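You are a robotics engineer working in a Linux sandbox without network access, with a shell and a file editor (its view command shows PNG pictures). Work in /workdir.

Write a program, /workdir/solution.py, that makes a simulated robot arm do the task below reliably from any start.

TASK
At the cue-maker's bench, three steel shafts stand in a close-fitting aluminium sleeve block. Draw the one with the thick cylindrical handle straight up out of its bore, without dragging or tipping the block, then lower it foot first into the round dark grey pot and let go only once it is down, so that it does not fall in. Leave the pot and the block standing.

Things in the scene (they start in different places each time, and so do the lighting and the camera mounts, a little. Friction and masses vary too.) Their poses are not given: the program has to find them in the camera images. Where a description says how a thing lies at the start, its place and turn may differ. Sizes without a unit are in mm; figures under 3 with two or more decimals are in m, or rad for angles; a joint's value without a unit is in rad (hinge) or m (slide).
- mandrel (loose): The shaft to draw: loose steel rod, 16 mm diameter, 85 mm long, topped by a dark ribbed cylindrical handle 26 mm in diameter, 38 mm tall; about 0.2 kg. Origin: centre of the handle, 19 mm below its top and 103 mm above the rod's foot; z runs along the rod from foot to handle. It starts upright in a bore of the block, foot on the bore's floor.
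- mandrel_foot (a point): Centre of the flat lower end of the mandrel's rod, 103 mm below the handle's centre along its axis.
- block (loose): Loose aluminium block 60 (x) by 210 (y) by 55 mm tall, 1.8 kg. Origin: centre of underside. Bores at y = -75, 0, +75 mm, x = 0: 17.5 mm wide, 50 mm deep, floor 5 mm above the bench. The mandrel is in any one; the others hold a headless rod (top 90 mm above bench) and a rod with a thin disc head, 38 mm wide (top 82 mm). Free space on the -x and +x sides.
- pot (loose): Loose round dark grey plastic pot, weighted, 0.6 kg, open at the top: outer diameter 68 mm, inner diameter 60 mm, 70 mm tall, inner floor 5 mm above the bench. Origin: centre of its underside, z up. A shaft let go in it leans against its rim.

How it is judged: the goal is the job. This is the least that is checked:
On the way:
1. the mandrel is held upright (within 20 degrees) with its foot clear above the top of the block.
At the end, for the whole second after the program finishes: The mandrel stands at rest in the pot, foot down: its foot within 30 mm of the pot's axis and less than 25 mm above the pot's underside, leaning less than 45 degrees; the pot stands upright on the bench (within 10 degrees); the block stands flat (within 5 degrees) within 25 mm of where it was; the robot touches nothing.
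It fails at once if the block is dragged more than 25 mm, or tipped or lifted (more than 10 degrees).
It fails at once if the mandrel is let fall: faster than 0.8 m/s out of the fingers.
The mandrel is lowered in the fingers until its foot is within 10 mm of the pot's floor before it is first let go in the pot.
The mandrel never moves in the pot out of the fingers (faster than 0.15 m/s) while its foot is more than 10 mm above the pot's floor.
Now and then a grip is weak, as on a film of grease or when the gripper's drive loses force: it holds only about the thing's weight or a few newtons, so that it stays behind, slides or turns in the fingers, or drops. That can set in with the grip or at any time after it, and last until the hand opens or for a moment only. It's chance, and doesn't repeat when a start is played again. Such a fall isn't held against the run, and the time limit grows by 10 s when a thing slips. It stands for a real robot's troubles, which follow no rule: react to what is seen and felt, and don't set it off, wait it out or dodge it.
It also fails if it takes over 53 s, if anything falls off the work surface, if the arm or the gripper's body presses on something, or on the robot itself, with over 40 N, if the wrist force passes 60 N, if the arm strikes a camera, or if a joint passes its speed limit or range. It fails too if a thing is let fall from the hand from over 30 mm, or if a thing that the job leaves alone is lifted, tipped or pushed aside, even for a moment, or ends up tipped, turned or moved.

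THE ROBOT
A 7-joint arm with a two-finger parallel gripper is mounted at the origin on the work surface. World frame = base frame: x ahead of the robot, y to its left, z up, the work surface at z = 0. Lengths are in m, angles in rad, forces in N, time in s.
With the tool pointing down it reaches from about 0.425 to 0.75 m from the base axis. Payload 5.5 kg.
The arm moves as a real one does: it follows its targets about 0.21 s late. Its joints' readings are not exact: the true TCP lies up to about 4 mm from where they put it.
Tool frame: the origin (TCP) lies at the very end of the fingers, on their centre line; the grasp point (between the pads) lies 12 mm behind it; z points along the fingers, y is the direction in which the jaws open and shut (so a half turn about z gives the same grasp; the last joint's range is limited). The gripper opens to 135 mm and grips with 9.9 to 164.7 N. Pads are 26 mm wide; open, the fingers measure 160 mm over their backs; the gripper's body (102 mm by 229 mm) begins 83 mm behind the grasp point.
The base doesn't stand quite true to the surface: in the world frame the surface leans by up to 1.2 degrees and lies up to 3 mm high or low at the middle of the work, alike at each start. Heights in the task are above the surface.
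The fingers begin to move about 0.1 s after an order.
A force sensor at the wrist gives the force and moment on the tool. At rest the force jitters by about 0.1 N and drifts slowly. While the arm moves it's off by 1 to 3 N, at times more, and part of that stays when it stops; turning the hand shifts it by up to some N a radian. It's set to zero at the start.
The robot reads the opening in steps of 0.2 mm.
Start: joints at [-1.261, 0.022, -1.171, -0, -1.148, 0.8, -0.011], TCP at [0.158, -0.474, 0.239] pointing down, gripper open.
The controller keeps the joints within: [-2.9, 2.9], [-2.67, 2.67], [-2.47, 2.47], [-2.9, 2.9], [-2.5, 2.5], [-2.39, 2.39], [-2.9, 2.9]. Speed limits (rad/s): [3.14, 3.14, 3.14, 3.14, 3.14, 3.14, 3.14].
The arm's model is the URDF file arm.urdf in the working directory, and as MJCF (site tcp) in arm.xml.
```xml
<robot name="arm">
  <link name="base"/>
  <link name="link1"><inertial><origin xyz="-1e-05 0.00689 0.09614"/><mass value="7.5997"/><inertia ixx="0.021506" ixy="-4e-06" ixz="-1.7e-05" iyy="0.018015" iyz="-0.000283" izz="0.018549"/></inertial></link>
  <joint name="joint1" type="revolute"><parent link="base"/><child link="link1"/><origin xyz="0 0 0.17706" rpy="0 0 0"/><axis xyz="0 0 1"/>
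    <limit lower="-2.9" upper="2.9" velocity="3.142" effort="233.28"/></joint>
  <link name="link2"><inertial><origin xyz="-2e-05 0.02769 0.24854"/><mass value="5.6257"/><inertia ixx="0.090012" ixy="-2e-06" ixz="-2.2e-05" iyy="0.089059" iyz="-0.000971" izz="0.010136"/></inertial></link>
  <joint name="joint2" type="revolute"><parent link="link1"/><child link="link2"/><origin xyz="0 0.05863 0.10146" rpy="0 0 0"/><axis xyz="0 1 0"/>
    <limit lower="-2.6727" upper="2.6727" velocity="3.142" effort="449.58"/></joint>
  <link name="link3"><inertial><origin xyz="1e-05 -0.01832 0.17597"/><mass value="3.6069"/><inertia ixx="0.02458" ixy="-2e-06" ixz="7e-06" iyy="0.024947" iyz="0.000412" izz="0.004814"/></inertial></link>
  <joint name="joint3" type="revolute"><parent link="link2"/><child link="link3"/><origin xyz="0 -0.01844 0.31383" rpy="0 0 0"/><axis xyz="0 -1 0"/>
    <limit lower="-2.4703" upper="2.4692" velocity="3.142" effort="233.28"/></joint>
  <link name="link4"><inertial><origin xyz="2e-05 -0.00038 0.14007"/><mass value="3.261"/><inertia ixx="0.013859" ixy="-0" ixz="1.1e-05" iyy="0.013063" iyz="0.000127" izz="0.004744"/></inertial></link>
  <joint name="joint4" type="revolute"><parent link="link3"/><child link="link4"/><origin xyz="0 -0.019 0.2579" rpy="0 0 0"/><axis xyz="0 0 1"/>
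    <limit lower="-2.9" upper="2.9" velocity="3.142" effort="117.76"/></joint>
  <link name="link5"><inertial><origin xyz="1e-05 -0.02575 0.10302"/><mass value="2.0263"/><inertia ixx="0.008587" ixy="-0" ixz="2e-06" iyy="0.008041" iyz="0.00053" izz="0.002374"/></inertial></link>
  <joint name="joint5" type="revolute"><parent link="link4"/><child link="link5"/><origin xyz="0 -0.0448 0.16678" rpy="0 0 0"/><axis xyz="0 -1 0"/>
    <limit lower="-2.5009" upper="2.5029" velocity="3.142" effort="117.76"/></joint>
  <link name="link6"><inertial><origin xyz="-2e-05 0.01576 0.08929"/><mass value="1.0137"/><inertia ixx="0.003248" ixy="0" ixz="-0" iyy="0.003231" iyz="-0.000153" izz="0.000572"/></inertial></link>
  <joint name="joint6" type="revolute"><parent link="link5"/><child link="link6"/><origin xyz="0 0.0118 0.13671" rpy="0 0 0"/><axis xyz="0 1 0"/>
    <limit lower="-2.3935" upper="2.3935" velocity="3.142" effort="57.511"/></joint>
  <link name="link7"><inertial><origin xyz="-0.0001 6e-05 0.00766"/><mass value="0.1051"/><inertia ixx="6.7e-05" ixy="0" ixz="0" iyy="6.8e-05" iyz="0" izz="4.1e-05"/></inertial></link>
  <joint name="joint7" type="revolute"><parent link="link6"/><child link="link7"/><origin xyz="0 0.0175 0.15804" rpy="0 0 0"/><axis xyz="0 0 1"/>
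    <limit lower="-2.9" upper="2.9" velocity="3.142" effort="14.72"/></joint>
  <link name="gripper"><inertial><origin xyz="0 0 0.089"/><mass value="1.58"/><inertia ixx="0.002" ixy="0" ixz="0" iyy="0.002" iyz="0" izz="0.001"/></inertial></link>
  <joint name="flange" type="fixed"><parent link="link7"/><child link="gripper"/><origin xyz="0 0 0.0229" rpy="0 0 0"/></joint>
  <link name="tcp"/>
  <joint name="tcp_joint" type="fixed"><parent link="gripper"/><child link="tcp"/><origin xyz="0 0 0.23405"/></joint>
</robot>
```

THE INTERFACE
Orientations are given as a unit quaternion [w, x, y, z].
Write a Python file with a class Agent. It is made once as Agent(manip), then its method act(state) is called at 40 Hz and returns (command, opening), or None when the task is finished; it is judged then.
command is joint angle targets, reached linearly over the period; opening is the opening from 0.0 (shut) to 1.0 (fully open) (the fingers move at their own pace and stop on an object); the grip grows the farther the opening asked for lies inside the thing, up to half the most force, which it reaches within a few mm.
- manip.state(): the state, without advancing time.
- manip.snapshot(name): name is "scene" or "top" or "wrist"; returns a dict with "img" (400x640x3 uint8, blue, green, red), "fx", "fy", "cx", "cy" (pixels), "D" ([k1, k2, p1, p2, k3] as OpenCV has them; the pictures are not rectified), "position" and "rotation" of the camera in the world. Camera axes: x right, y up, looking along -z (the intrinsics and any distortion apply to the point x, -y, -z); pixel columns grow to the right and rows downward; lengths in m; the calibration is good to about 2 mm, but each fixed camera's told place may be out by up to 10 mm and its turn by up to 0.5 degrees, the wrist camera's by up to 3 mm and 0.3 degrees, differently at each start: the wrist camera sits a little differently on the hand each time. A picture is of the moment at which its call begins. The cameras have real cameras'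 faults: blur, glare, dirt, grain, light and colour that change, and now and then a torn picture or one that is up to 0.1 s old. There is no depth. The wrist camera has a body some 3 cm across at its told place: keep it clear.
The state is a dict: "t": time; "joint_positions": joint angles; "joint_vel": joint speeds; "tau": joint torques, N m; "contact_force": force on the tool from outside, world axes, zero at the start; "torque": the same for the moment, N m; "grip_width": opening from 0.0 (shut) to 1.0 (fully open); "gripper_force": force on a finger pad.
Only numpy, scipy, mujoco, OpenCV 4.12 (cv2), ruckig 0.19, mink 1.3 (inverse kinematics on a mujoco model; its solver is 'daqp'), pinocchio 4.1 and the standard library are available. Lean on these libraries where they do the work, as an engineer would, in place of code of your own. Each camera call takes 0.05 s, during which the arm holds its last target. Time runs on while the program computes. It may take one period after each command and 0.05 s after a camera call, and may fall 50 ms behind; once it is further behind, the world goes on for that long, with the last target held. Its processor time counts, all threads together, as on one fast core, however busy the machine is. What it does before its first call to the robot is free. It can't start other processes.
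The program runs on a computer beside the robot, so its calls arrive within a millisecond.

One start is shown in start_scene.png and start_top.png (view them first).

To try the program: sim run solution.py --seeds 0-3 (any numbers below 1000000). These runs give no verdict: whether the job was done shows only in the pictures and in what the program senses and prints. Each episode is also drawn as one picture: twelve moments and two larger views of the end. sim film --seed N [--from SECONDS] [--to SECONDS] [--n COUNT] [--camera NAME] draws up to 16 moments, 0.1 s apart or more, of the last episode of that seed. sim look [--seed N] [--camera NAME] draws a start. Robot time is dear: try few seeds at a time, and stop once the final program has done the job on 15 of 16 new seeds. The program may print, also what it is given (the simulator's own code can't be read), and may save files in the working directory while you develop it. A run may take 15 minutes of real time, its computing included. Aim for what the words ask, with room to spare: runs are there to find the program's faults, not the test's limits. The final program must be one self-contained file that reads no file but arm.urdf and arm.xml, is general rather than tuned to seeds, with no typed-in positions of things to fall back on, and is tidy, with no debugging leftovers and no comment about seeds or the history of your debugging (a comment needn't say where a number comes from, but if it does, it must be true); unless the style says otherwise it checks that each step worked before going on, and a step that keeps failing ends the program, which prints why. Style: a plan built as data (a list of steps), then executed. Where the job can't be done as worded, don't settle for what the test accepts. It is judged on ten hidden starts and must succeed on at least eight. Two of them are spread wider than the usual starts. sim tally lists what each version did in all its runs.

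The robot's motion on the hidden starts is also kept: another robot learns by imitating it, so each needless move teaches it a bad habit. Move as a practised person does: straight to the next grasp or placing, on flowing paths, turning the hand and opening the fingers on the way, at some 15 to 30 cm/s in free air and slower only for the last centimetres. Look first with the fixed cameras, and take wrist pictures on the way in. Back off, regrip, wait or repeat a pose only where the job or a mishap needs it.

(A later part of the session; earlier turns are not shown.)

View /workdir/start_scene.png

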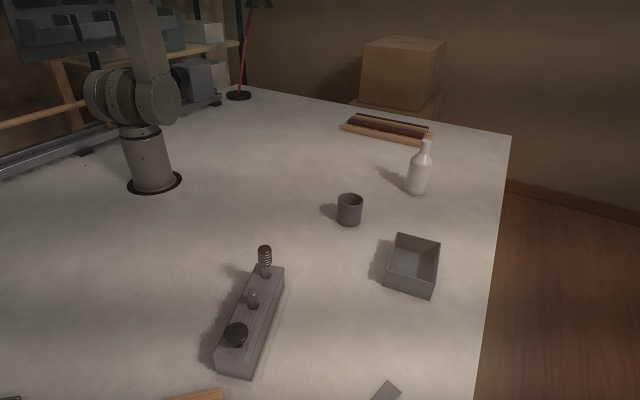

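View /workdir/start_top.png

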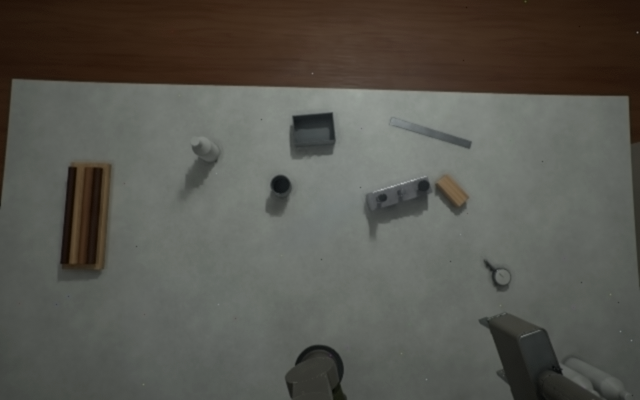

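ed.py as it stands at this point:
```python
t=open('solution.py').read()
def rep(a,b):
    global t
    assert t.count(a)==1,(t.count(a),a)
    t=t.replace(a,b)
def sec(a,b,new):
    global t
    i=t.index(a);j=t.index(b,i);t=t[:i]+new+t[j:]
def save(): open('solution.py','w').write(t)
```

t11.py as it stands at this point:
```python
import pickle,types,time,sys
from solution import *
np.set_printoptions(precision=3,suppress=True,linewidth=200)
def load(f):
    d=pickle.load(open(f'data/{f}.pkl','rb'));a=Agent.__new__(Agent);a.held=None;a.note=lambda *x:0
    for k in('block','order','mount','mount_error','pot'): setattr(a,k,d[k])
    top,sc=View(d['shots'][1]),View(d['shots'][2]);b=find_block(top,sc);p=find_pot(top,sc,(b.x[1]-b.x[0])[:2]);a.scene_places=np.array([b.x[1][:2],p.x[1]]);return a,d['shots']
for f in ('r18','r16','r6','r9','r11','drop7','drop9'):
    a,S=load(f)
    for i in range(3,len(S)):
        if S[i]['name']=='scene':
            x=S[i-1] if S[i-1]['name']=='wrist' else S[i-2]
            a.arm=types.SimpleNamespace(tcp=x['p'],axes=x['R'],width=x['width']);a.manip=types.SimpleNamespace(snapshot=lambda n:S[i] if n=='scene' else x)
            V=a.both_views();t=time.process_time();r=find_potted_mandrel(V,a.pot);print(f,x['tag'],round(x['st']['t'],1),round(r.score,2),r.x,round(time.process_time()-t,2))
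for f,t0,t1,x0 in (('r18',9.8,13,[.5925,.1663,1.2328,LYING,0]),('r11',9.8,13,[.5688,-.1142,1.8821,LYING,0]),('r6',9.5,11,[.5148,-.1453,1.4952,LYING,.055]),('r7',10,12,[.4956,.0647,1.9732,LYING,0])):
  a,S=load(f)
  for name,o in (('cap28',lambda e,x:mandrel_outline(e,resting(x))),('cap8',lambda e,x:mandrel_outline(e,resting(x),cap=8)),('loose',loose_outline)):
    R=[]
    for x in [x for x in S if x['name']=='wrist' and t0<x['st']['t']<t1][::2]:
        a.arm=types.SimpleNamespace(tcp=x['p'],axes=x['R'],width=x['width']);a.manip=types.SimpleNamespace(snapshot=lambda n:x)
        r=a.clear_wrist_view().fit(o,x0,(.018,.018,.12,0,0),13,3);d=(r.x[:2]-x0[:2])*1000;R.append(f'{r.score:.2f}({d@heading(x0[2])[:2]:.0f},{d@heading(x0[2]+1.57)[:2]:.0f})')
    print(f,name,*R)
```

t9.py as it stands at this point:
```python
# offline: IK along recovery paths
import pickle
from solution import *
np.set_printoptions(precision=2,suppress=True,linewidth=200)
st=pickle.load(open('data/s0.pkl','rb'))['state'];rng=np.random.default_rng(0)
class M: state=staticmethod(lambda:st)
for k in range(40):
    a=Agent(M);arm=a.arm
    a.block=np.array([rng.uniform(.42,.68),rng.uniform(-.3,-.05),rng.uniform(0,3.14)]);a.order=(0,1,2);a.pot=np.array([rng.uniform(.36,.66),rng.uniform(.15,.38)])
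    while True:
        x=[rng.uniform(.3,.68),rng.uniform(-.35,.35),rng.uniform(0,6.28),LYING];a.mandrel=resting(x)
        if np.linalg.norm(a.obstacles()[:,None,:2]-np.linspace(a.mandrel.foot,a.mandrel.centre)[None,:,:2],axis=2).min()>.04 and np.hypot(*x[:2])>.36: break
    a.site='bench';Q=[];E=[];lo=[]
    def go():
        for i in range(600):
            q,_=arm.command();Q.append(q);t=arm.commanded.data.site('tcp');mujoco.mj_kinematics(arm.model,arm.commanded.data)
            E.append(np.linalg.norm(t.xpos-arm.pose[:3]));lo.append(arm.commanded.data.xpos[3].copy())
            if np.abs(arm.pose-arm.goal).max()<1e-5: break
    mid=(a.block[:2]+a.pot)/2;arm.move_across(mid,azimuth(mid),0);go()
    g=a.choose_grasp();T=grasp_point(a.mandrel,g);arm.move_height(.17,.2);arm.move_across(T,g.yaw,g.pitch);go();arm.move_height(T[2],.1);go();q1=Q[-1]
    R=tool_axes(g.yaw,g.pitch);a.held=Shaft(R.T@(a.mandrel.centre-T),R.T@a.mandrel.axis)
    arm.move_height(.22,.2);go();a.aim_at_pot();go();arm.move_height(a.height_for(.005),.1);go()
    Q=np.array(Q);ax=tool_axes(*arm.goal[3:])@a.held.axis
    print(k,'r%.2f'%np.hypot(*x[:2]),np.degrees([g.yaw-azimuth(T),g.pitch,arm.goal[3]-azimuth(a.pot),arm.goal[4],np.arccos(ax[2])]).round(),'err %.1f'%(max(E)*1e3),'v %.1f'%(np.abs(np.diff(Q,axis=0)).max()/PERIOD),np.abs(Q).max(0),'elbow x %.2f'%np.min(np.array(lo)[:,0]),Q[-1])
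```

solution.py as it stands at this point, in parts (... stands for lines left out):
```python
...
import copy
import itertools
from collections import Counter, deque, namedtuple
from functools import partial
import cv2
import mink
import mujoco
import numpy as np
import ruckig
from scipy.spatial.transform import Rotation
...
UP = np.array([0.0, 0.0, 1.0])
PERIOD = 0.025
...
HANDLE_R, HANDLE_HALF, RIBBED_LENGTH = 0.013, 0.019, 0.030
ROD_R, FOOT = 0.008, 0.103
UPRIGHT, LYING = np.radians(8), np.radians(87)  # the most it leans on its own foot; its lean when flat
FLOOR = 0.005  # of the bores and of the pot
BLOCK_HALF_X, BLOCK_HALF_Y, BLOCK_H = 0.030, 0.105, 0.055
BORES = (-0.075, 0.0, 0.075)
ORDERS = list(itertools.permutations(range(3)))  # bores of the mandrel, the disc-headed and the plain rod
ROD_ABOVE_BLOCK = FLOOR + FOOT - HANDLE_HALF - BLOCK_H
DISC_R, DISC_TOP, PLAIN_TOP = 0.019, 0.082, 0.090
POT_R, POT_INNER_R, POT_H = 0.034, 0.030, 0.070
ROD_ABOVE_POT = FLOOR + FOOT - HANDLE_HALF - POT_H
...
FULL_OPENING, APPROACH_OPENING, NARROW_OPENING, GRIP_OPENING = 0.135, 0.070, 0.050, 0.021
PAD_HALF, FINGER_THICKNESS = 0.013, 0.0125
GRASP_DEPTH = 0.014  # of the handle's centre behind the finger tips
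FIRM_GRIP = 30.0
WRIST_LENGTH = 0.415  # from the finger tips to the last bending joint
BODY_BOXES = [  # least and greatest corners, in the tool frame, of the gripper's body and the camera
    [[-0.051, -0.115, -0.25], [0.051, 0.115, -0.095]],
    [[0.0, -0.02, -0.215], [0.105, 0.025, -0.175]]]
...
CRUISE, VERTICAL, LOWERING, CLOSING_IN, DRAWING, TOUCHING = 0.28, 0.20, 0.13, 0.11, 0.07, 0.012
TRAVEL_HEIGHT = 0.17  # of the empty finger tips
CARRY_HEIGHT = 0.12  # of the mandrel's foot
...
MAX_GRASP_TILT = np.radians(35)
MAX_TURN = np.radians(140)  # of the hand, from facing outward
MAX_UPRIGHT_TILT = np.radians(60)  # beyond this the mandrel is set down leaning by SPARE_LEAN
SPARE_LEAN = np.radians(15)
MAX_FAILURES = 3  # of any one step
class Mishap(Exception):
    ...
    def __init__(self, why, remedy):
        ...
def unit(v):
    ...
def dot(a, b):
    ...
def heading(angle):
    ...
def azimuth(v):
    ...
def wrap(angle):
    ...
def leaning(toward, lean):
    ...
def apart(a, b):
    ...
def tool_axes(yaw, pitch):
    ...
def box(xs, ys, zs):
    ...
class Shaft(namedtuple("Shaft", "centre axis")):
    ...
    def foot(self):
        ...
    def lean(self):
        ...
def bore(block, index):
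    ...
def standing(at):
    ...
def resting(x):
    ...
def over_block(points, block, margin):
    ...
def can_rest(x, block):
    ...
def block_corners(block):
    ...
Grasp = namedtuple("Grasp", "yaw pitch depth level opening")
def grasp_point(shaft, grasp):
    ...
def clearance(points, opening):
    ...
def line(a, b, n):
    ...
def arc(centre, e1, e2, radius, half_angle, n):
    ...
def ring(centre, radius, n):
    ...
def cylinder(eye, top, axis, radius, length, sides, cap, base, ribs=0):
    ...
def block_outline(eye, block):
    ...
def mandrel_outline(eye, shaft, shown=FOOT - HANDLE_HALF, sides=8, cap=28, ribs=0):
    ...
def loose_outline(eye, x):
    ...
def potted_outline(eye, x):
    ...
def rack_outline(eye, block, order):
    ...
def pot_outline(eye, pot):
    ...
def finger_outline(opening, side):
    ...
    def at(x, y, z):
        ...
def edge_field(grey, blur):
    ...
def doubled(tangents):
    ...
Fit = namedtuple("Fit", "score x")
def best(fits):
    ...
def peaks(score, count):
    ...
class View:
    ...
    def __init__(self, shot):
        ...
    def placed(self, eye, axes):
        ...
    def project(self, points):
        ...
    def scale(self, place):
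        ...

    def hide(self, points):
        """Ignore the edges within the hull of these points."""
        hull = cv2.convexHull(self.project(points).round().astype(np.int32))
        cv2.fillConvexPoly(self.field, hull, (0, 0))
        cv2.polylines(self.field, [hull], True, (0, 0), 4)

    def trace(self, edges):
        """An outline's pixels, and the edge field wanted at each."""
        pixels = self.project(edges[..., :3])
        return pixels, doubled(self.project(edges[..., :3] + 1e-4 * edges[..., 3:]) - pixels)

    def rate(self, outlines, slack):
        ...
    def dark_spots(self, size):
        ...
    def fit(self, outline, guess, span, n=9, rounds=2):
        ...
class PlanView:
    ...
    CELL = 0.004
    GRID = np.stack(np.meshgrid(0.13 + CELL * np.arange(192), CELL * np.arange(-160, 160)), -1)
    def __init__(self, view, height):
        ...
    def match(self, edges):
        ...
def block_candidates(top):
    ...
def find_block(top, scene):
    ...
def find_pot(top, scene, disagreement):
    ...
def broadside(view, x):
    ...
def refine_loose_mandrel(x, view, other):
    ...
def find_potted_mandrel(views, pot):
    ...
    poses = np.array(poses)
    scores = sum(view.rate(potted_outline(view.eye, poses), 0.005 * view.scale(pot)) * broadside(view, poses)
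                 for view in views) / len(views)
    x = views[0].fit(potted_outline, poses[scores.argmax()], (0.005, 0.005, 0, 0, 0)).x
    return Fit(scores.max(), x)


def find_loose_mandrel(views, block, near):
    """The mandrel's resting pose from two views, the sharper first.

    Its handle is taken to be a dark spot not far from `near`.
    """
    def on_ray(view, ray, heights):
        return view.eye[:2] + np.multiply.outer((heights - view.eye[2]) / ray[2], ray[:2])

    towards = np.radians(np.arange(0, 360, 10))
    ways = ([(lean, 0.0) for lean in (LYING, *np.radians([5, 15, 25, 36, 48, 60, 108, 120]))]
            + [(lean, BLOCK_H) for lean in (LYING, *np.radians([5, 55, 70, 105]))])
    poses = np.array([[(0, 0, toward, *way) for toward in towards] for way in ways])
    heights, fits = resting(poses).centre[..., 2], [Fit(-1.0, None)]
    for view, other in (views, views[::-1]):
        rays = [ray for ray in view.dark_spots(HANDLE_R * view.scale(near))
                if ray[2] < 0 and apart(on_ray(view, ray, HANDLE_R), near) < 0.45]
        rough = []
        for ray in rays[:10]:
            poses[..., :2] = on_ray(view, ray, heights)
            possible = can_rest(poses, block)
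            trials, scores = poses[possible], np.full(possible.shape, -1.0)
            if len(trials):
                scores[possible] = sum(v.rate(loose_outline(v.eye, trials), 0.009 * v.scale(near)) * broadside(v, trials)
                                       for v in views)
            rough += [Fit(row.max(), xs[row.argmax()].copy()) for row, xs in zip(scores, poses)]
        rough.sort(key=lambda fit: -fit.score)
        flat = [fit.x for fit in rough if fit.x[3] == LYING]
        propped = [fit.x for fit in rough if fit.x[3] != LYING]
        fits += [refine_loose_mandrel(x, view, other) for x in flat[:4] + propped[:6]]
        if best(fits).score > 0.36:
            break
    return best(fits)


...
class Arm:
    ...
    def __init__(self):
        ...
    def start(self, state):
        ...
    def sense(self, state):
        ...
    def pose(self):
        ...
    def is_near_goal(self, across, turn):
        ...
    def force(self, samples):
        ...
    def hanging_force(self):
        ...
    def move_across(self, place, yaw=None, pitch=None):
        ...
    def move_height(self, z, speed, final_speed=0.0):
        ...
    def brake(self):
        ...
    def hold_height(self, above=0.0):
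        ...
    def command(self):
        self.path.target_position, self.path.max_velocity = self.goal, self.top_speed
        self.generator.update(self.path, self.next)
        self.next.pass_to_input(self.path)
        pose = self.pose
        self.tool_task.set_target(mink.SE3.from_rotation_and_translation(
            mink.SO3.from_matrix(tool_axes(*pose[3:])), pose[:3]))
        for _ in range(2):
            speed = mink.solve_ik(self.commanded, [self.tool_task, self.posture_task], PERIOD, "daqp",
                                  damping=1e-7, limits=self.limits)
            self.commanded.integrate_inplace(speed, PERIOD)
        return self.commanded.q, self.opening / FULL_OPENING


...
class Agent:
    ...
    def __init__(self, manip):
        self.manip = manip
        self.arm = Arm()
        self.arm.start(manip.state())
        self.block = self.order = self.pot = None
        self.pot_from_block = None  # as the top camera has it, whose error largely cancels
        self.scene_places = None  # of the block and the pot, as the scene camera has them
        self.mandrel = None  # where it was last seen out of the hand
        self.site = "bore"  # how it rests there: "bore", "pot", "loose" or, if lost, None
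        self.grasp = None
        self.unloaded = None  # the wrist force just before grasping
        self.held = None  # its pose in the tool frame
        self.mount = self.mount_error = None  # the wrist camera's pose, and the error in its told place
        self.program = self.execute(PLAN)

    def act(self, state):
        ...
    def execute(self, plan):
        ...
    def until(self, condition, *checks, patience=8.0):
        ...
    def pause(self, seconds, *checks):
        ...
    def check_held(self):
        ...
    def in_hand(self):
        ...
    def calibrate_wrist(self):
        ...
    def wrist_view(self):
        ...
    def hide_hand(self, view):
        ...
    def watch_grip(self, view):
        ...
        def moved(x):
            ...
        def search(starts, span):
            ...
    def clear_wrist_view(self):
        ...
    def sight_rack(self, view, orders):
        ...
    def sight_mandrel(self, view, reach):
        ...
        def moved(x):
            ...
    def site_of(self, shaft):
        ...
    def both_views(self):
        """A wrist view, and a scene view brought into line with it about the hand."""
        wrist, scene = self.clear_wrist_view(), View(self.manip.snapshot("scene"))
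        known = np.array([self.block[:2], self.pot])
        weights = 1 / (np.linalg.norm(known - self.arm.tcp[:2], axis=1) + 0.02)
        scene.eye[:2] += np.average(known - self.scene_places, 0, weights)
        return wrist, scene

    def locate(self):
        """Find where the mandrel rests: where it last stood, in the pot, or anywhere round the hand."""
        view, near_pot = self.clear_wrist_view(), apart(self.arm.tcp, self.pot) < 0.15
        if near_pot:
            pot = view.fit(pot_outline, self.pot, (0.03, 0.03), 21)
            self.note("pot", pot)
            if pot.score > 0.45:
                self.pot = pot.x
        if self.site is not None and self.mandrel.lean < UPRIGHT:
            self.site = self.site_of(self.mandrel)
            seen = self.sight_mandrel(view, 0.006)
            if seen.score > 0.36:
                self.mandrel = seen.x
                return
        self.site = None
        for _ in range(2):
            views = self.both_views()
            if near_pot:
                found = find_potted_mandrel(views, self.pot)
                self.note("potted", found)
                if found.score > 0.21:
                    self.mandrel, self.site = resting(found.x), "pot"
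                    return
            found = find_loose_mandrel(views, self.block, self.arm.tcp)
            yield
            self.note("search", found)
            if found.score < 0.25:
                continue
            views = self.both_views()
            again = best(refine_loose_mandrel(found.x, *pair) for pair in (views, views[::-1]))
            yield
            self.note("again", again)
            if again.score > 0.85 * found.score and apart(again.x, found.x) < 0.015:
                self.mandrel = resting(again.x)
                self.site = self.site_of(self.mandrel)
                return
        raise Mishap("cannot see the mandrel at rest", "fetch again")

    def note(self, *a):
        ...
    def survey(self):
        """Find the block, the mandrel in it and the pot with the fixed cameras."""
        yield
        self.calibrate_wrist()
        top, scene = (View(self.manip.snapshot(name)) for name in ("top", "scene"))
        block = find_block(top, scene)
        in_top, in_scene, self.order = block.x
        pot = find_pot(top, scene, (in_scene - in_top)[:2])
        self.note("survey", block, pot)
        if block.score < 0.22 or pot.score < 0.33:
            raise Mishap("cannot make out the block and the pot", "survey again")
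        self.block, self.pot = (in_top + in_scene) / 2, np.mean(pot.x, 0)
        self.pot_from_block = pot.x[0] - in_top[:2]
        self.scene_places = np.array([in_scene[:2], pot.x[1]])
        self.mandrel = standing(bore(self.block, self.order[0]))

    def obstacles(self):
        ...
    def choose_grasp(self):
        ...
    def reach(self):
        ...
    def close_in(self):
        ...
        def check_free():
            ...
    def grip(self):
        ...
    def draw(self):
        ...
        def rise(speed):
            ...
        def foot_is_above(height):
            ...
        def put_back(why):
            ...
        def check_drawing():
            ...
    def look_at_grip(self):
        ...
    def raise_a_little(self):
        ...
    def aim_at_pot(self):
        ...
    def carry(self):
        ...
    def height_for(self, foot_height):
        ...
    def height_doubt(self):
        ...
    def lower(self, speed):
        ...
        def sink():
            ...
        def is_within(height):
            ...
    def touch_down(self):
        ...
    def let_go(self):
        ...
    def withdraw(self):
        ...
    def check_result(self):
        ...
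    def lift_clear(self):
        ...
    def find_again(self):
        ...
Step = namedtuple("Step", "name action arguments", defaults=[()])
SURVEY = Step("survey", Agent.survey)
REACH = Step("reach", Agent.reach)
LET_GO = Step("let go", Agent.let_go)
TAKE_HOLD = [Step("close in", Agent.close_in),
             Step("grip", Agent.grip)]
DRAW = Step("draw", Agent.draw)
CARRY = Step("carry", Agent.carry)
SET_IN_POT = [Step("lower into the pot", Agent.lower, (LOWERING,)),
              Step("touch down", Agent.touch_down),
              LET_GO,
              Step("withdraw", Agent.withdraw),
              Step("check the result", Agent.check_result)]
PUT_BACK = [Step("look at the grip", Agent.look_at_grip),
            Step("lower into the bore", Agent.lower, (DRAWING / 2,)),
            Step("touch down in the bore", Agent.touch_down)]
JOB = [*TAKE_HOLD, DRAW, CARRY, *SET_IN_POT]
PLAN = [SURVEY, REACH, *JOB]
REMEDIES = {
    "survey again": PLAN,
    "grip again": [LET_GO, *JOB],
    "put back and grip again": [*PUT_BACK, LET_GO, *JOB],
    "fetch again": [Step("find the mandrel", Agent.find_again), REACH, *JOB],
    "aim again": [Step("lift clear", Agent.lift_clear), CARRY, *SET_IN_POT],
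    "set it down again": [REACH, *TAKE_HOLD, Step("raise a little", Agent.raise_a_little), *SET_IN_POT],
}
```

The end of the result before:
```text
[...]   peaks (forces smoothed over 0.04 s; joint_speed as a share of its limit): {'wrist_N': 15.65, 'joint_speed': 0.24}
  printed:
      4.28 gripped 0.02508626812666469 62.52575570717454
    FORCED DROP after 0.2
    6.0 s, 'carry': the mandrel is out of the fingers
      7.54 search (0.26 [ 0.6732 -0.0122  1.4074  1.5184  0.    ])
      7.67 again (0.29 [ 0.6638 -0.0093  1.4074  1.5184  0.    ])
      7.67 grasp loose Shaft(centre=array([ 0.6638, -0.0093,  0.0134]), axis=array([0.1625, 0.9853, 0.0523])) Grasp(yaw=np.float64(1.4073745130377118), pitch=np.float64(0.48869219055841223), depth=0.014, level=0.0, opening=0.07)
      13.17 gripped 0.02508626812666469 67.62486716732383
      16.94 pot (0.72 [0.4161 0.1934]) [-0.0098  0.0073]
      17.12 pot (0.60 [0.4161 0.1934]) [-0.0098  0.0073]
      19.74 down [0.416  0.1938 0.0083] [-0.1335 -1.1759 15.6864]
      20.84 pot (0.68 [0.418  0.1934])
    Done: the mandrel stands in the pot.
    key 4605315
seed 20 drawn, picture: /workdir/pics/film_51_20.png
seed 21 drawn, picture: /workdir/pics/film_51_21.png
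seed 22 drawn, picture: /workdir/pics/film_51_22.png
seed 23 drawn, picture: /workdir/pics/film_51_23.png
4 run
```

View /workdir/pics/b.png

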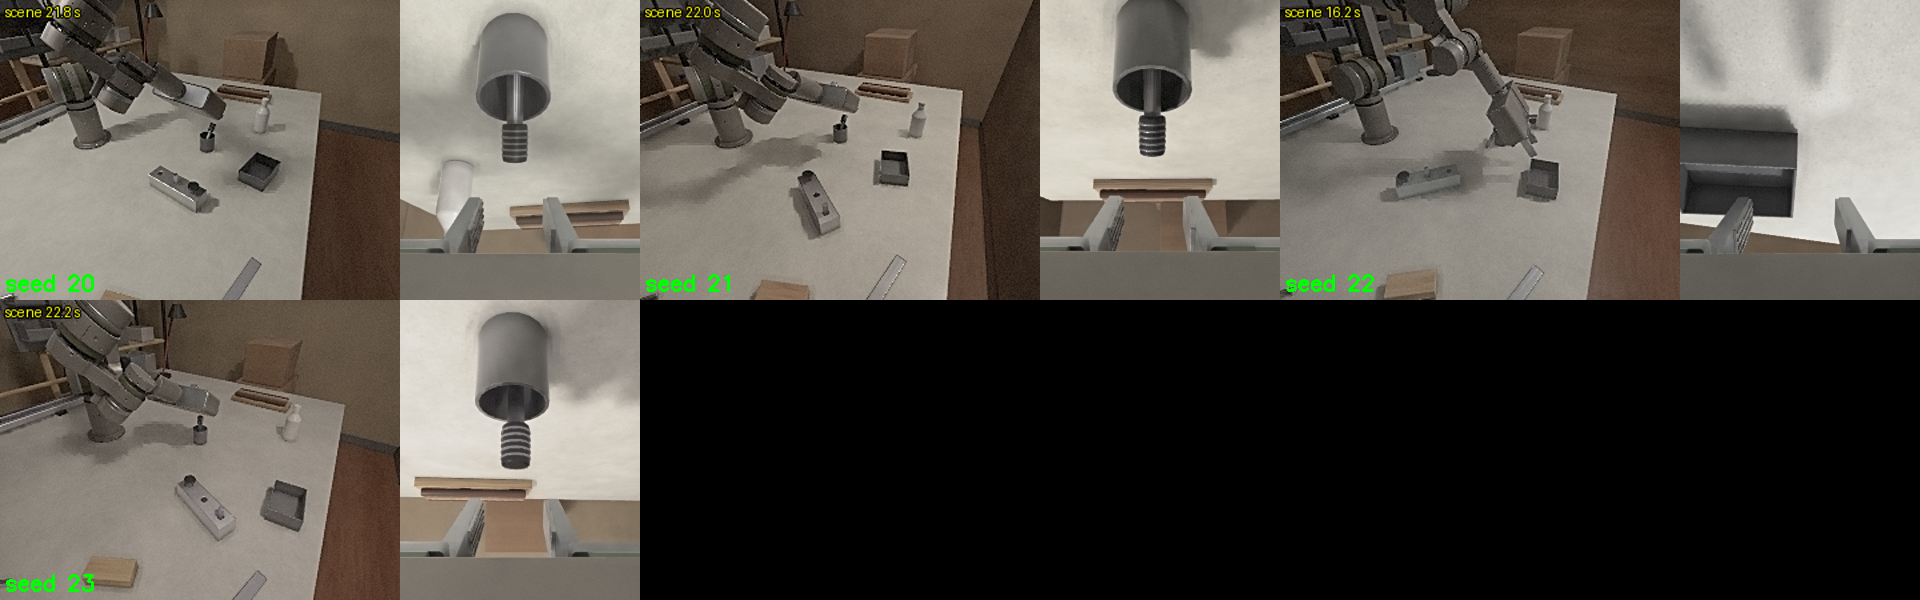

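```bash
cd /workdir; python3 - <<'E'
import pickle,cv2,numpy as np
o=[]
for s,k in ((22,0),(22,-1),(21,0),(23,0)):
    A=pickle.load(open(f'data/r{s}.pkl','rb'))['shots'];I=[i for i,x in enumerate(A) if x['name']=='scene' and x['tag']=='find the mandrel'][k]
    o.append(np.hstack([A[I-1]['img'],A[I]['img']]))
cv2.imwrite('pics/a.png',np.vstack(o))
E
grep -A60 'seed 22' run.log | grep ' mandrel (' | tail -8; for s in 20 21 22 23; do cp data/r$s.pkl data/drop$s.pkl; done
```

View /workdir/pics/a.png

```text
      2.89 mandrel (0.63 [ 0.0002 -0.0003  0.    ]) [ 0.4863 -0.0967  0.108 ]
      3.09 mandrel (0.66 [ 0.0003 -0.0004  0.    ]) [ 0.4864 -0.0968  0.108 ]
      7.49 mandrel (0.14 [-0.0014  0.0033  0.    ]) [ 0.4849 -0.0934  0.108 ]
      14.03 mandrel (0.25 [ 0.0163 -0.0063  0.0984]) [0.7291 0.1059 0.0134]
      14.22 mandrel (0.20 [ 0.0115 -0.0076  0.1434]) [0.7243 0.1046 0.0134]
      14.43 mandrel (0.19 [ 0.0137 -0.0069  0.1349]) [0.7265 0.1053 0.0134]
      14.62 mandrel (0.17 [ 0.0089 -0.0084  0.1467]) [0.7217 0.1038 0.0134]
      14.82 mandrel (0.19 [ 0.0057 -0.0098  0.1493]) [0.7185 0.1024 0.0134]
```

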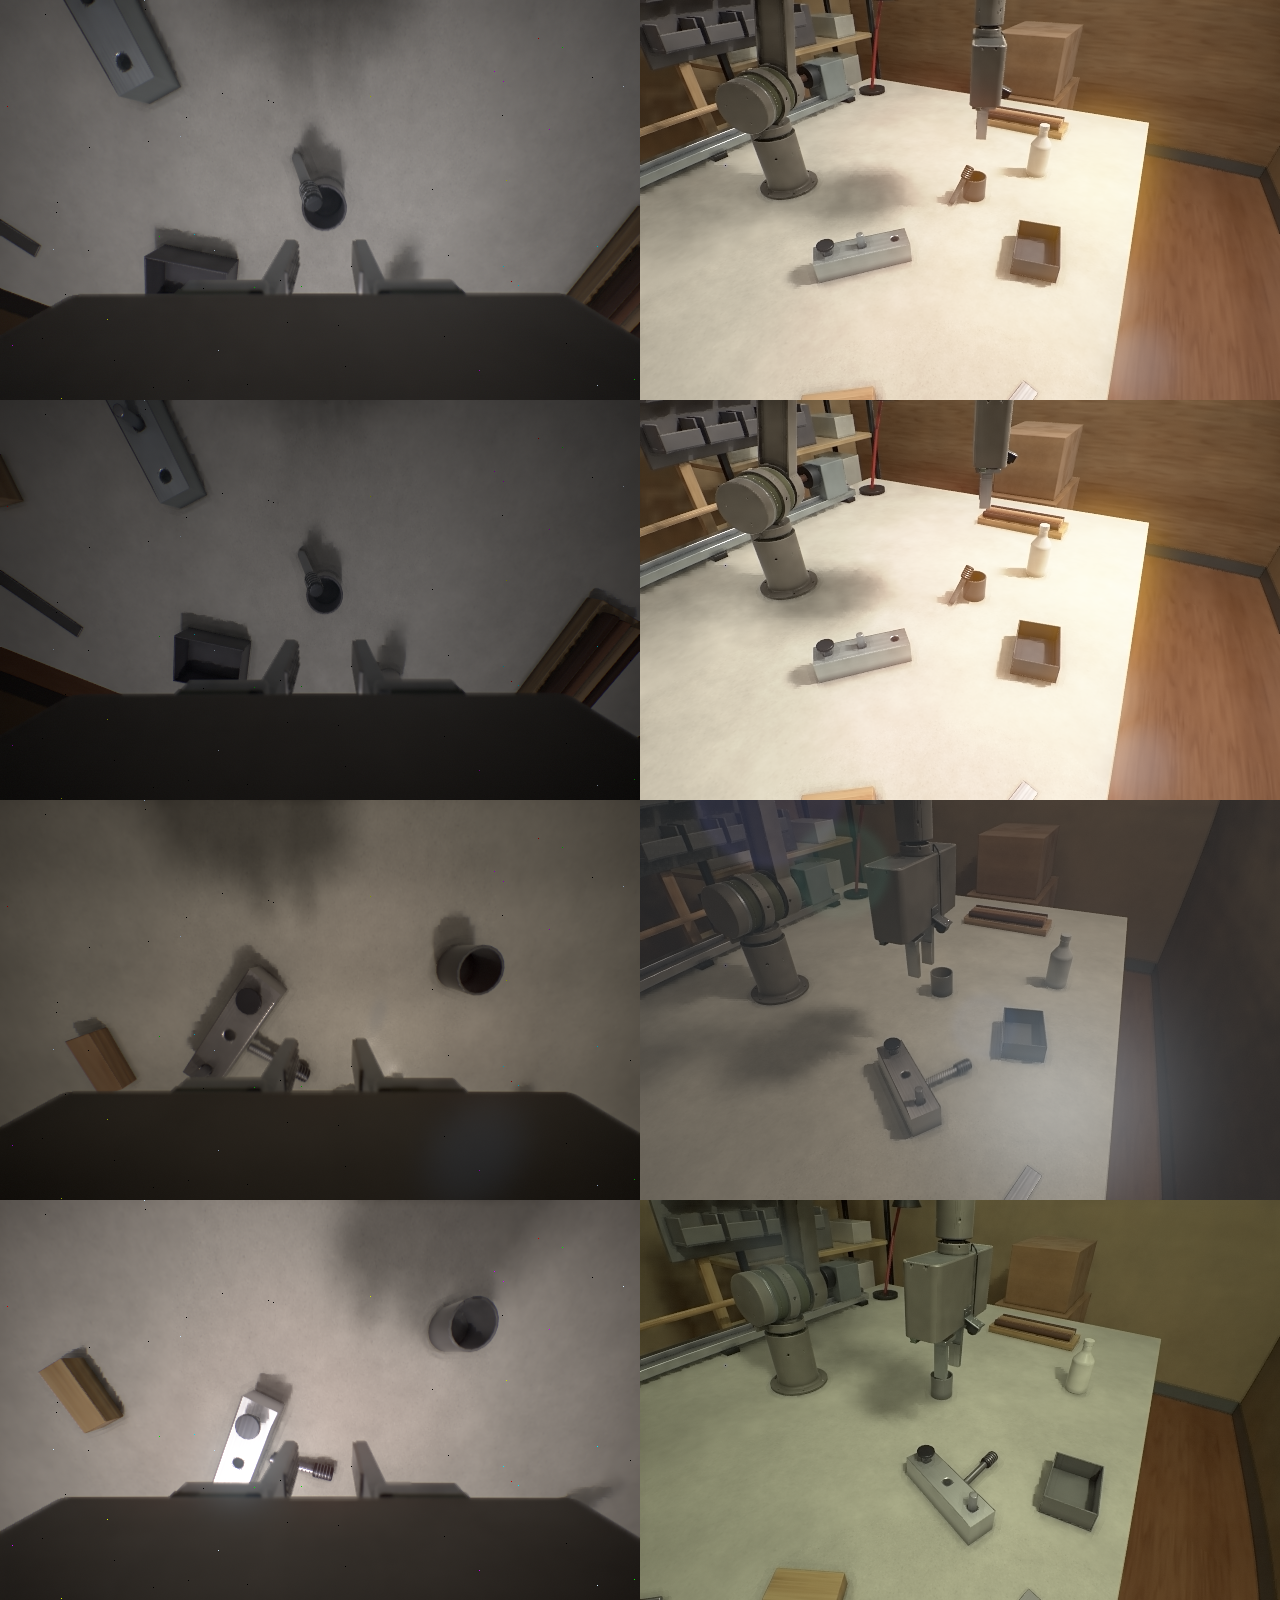

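```bash
cd /workdir; python3 - <<'E'
from ed import *
rep('''def find_loose_mandrel(views, block, near):
    """The mandrel's resting pose from two views, the sharper first.

    Its handle is taken to be a dark spot not far from `near`.
    """''','''def propped_on_pot(pot, towards):
    """Resting poses with the foot on the bench and the shaft leaning on the pot from outside."""
    def pose(toward, lean, slant):
        on_rim = np.array([*pot, POT_H]) - (POT_R + ROD_R / np.cos(lean)) * heading(toward + slant)
        return [*(on_rim + (FOOT - POT_H / np.cos(lean)) * leaning(toward, lean))[:2], toward, lean, 0.0]
    return np.array([[pose(toward, lean, slant) for toward in towards for slant in (-0.3, 0, 0.3)]
                     for lean in np.radians([14, 22, 30, 38])])


def find_loose_mandrel(views, block, pot, near):
    """The mandrel's resting pose from two views, the sharper first.

    Its handle is taken to be a dark spot not far from `near`, or else to lie over the dark pot's rim.
    """''')
sec('''    towards = np.radians(np.arange(0, 360, 10))
    ways''','        rough.sort','''    def best_of_rows(poses):
        possible = can_rest(poses, block)
        trials, scores = poses[possible], np.full(possible.shape, -1.0)
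        if len(trials):
            scores[possible] = sum(v.rate(loose_outline(v.eye, trials), 0.009 * v.scale(near))
                                   * broadside(v, trials) for v in views)
        return [Fit(row.max(), xs[row.argmax()].copy()) for row, xs in zip(scores, poses)]

    towards = np.radians(np.arange(0, 360, 10))
    ways = ([(lean, 0.0) for lean in (LYING, *np.radians([5, 15, 25, 36, 48, 60, 108, 120]))]
            + [(lean, BLOCK_H) for lean in (LYING, *np.radians([5, 55, 70, 105]))])
    poses = np.array([[(0, 0, toward, *way) for toward in towards] for way in ways])
    heights = resting(poses).centre[..., 2]
    at_pot, fits = best_of_rows(propped_on_pot(pot, towards)), []
    for view, other in (views, views[::-1]):
        rays = [ray for ray in view.dark_spots(HANDLE_R * view.scale(near))
                if ray[2] < 0 and apart(on_ray(view, ray, HANDLE_R), near) < 0.45]
        rough = list(at_pot)
        for ray in rays[:10]:
            poses[..., :2] = on_ray(view, ray, heights)
            rough += best_of_rows(poses)
''')
rep('if best(fits).score > 0.36:','if best(fits).score > 0.32:')
rep('find_loose_mandrel(views, self.block, self.arm.tcp)','find_loose_mandrel(views, self.block, self.pot, self.arm.tcp)')
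rep('''    def trace(self, edges):''','''    def forget(self, earlier):
        """Ignore the edges that an earlier picture from the same place already had."""
        shared = dot(self.field, earlier.field) / (dot(self.field, self.field) + 1e-6)
        self.field *= 1 - np.clip(shared, 0, 1)

    def trace(self, edges):''')
rep('''        """A wrist view, and a scene view brought into line with it about the hand."""''','''        """A wrist view, and a scene view of what has changed, brought into line with it about the hand."""''')
rep('''        known = np.array([self.block[:2], self.pot])
''','''        scene.forget(self.first_scene)
        known = np.array([self.block[:2], self.pot])
''')
rep('''        self.scene_places = np.array([in_scene[:2], pot.x[1]])''','''        self.first_scene, self.scene_places = scene, np.array([in_scene[:2], pot.x[1]])''')
rep('''        self.scene_places = None  # of the block and the pot, as the scene camera has them''','''        self.first_scene = self.scene_places = None  # the survey's scene view, and the block and pot in it''')
rep('if self.site is not None and self.mandrel.lean < UPRIGHT:','if self.mandrel.lean < UPRIGHT:')
rep('''        self.generator.update(self.path, self.next)
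        self.next.pass_to_input(self.path)
''','''        try:
            self.generator.update(self.path, self.next)
            self.next.pass_to_input(self.path)
        except ruckig.RuckigError:  # rounding residues can defeat it: clear them and go on next period
            self.path.current_position = np.where(np.abs(self.pose - self.goal) < 1e-6, self.goal, self.pose)
            self.path.current_velocity = np.round(self.path.current_velocity, 6)
            self.path.current_acceleration = np.zeros(5)
''')
save()
E
cat > t12.py <<'E'
import pickle,types,time,sys
from solution import *
np.set_printoptions(precision=3,suppress=True,linewidth=200)
exec(open('t11.py').read().split("for f in ('r18'")[0].split('linewidth=200)')[1].replace(';return a,',';a.first_scene=sc;return a,'))
for f in ('drop22','drop21','drop23','drop20','r18','r16','r6','r9','r11','drop6','drop7','drop9','drop10','drop11'):
    a,S=load(f)
    for i in [i for i in range(3,len(S)) if S[i]['name']=='scene'][1::2]:
            x=S[i-1] if S[i-1]['name']=='wrist' else S[i-2]
            a.arm=types.SimpleNamespace(tcp=x['p'],axes=x['R'],width=x['width']);a.manip=types.SimpleNamespace(snapshot=lambda n:S[i] if n=='scene' else x)
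            V=a.both_views();p=find_potted_mandrel(V,a.pot);t=time.process_time();r=find_loose_mandrel(V,a.block,a.pot,x['p']);print(f,x['tag'],round(x['st']['t'],1),'potted %.2f loose %.2f'%(p.score,r.score),r.x,round(time.process_time()-t,2))
E
OMP_NUM_THREADS=1 python3 t12.py &
cat > t13.py <<'E'
import pickle
from solution import *
st=pickle.load(open('data/s0.pkl','rb'))['state'];rng=np.random.default_rng(0)
arm=Arm();arm.start(st);mink.solve_ik=lambda *a,**k:np.zeros(7);errs=0;run=0;worst=0;g=arm.generator;vm=0
class G:
    def update(s,a,b):
        global errs,run,worst
        try: g.update(a,b);run=0
        except ruckig.RuckigError: errs+=1;run+=1;worst=max(worst,run);raise
arm.generator=G()
for k in range(12000):
    r=rng.random()
    if r<.15: arm.move_across(rng.uniform(.3,.7,2),rng.uniform(-1,1),rng.choice([0,.5]))
    elif r<.45: arm.move_across(arm.goal[:2]+rng.normal(0,1,2)*rng.choice([1e-3,1e-5,1e-9,1e-12]))
    elif r<.7: arm.move_across(arm.goal[:2].copy())
    elif r<.9: arm.move_height(rng.uniform(.09,.2),rng.choice([.012,.07,.2]))
    elif r<.95: arm.brake()
    else: arm.tcp=arm.pose[:3];arm.hold_height()
    for i in range(rng.integers(1,30)):
        p=arm.pose;arm.command();vm=max(vm,np.linalg.norm((arm.pose-p)[:2])/PERIOD)
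print('ruckig errors',errs,'longest run',worst,'top speed',vm)
E
OMP_NUM_THREADS=1 python3 t13.py; wait
```

```text
ruckig errors 4 longest run 1 top speed 0.33745797985471154
drop22 find the mandrel 8.7 potted 0.14 loose 0.28 [0.537 0.19  0.934 0.527 0.   ] 1.6
drop22 find the mandrel 12.6 potted 0.13 loose 0.29 [0.537 0.19  0.934 0.527 0.   ] 1.22
drop21 find the mandrel 7.4 potted 0.12 loose 0.24 [ 0.657 -0.078  1.017  1.518  0.   ] 1.84
drop21 withdraw 20.6 potted 0.30 loose 0.30 [0.476 0.253 1.509 0.6   0.   ] 1.87
drop23 find the mandrel 7.5 potted 0.13 loose 0.29 [ 0.664 -0.009  1.407  1.518  0.   ] 1.73
drop20 find the mandrel 7.9 potted 0.11 loose 0.33 [0.509 0.063 1.46  1.518 0.   ] 0.99
r18 find the mandrel 8.6 potted 0.09 loose 0.37 [0.594 0.17  1.233 1.518 0.   ] 1.02
r18 check the result 22.9 potted 0.34 loose 0.24 [0.633 0.262 4.469 0.125 0.   ] 1.92
r18 find the mandrel 27.0 potted 0.37 loose 0.32 [0.631 0.259 0.843 0.109 0.   ] 2.22
r18 check the result 38.2 potted 0.30 loose 0.28 [0.65  0.253 0.783 0.57  0.   ] 2.05
r16 find the mandrel 9.4 potted 0.35 loose 0.29 [0.648 0.257 0.638 0.503 0.   ] 1.98
r16 check the result 17.5 potted 0.33 loose 0.31 [0.644 0.256 0.608 0.553 0.   ] 1.96
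r6 find the mandrel 7.0 potted 0.10 loose 0.35 [ 0.517 -0.136  1.486  1.518  0.055] 0.98
r6 check the result 20.1 potted 0.26 loose 0.24 [0.518 0.38  1.493 0.509 0.   ] 1.77
r9 find the mandrel 8.8 potted 0.10 loose 0.28 [0.525 0.182 1.455 0.52  0.   ] 1.79
r11 find the mandrel 7.3 potted 0.11 loose 0.32 [ 0.569 -0.109  1.871  1.518  0.   ] 0.95
drop6 find the mandrel 7.4 potted 0.11 loose 0.40 [ 0.262 -0.3    2.811  1.518  0.   ] 1.03
drop6 find the mandrel 9.0 potted 0.10 loose 0.44 [ 0.269 -0.308  2.853  1.518  0.   ] 1.12
drop7 find the mandrel 8.3 potted 0.11 loose 0.37 [0.501 0.066 1.92  1.518 0.   ] 0.77
drop7 find the mandrel 9.9 potted 0.11 loose 0.36 [0.499 0.068 1.811 1.518 0.   ] 0.96
drop9 find the mandrel 8.9 potted 0.12 loose 0.28 [0.517 0.184 1.402 0.542 0.   ] 1.35
drop9 find the mandrel 10.5 potted 0.11 loose 0.27 [0.517 0.184 1.42  0.51  0.   ] 1.28
drop10 find the mandrel 7.1 potted 0.09 loose 0.52 [ 0.425 -0.365  1.336  1.518  0.   ] 0.92
drop10 find the mandrel 8.7 potted 0.09 loose 0.33 [ 0.427 -0.354  1.301  1.718  0.   ] 0.76
drop11 find the mandrel 7.5 potted 0.10 loose 0.37 [ 0.557 -0.107  1.924  1.518  0.   ] 1.06
drop11 find the mandrel 9.1 potted 0.10 loose 0.37 [ 0.557 -0.108  1.92   1.518  0.   ] 1.03
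```

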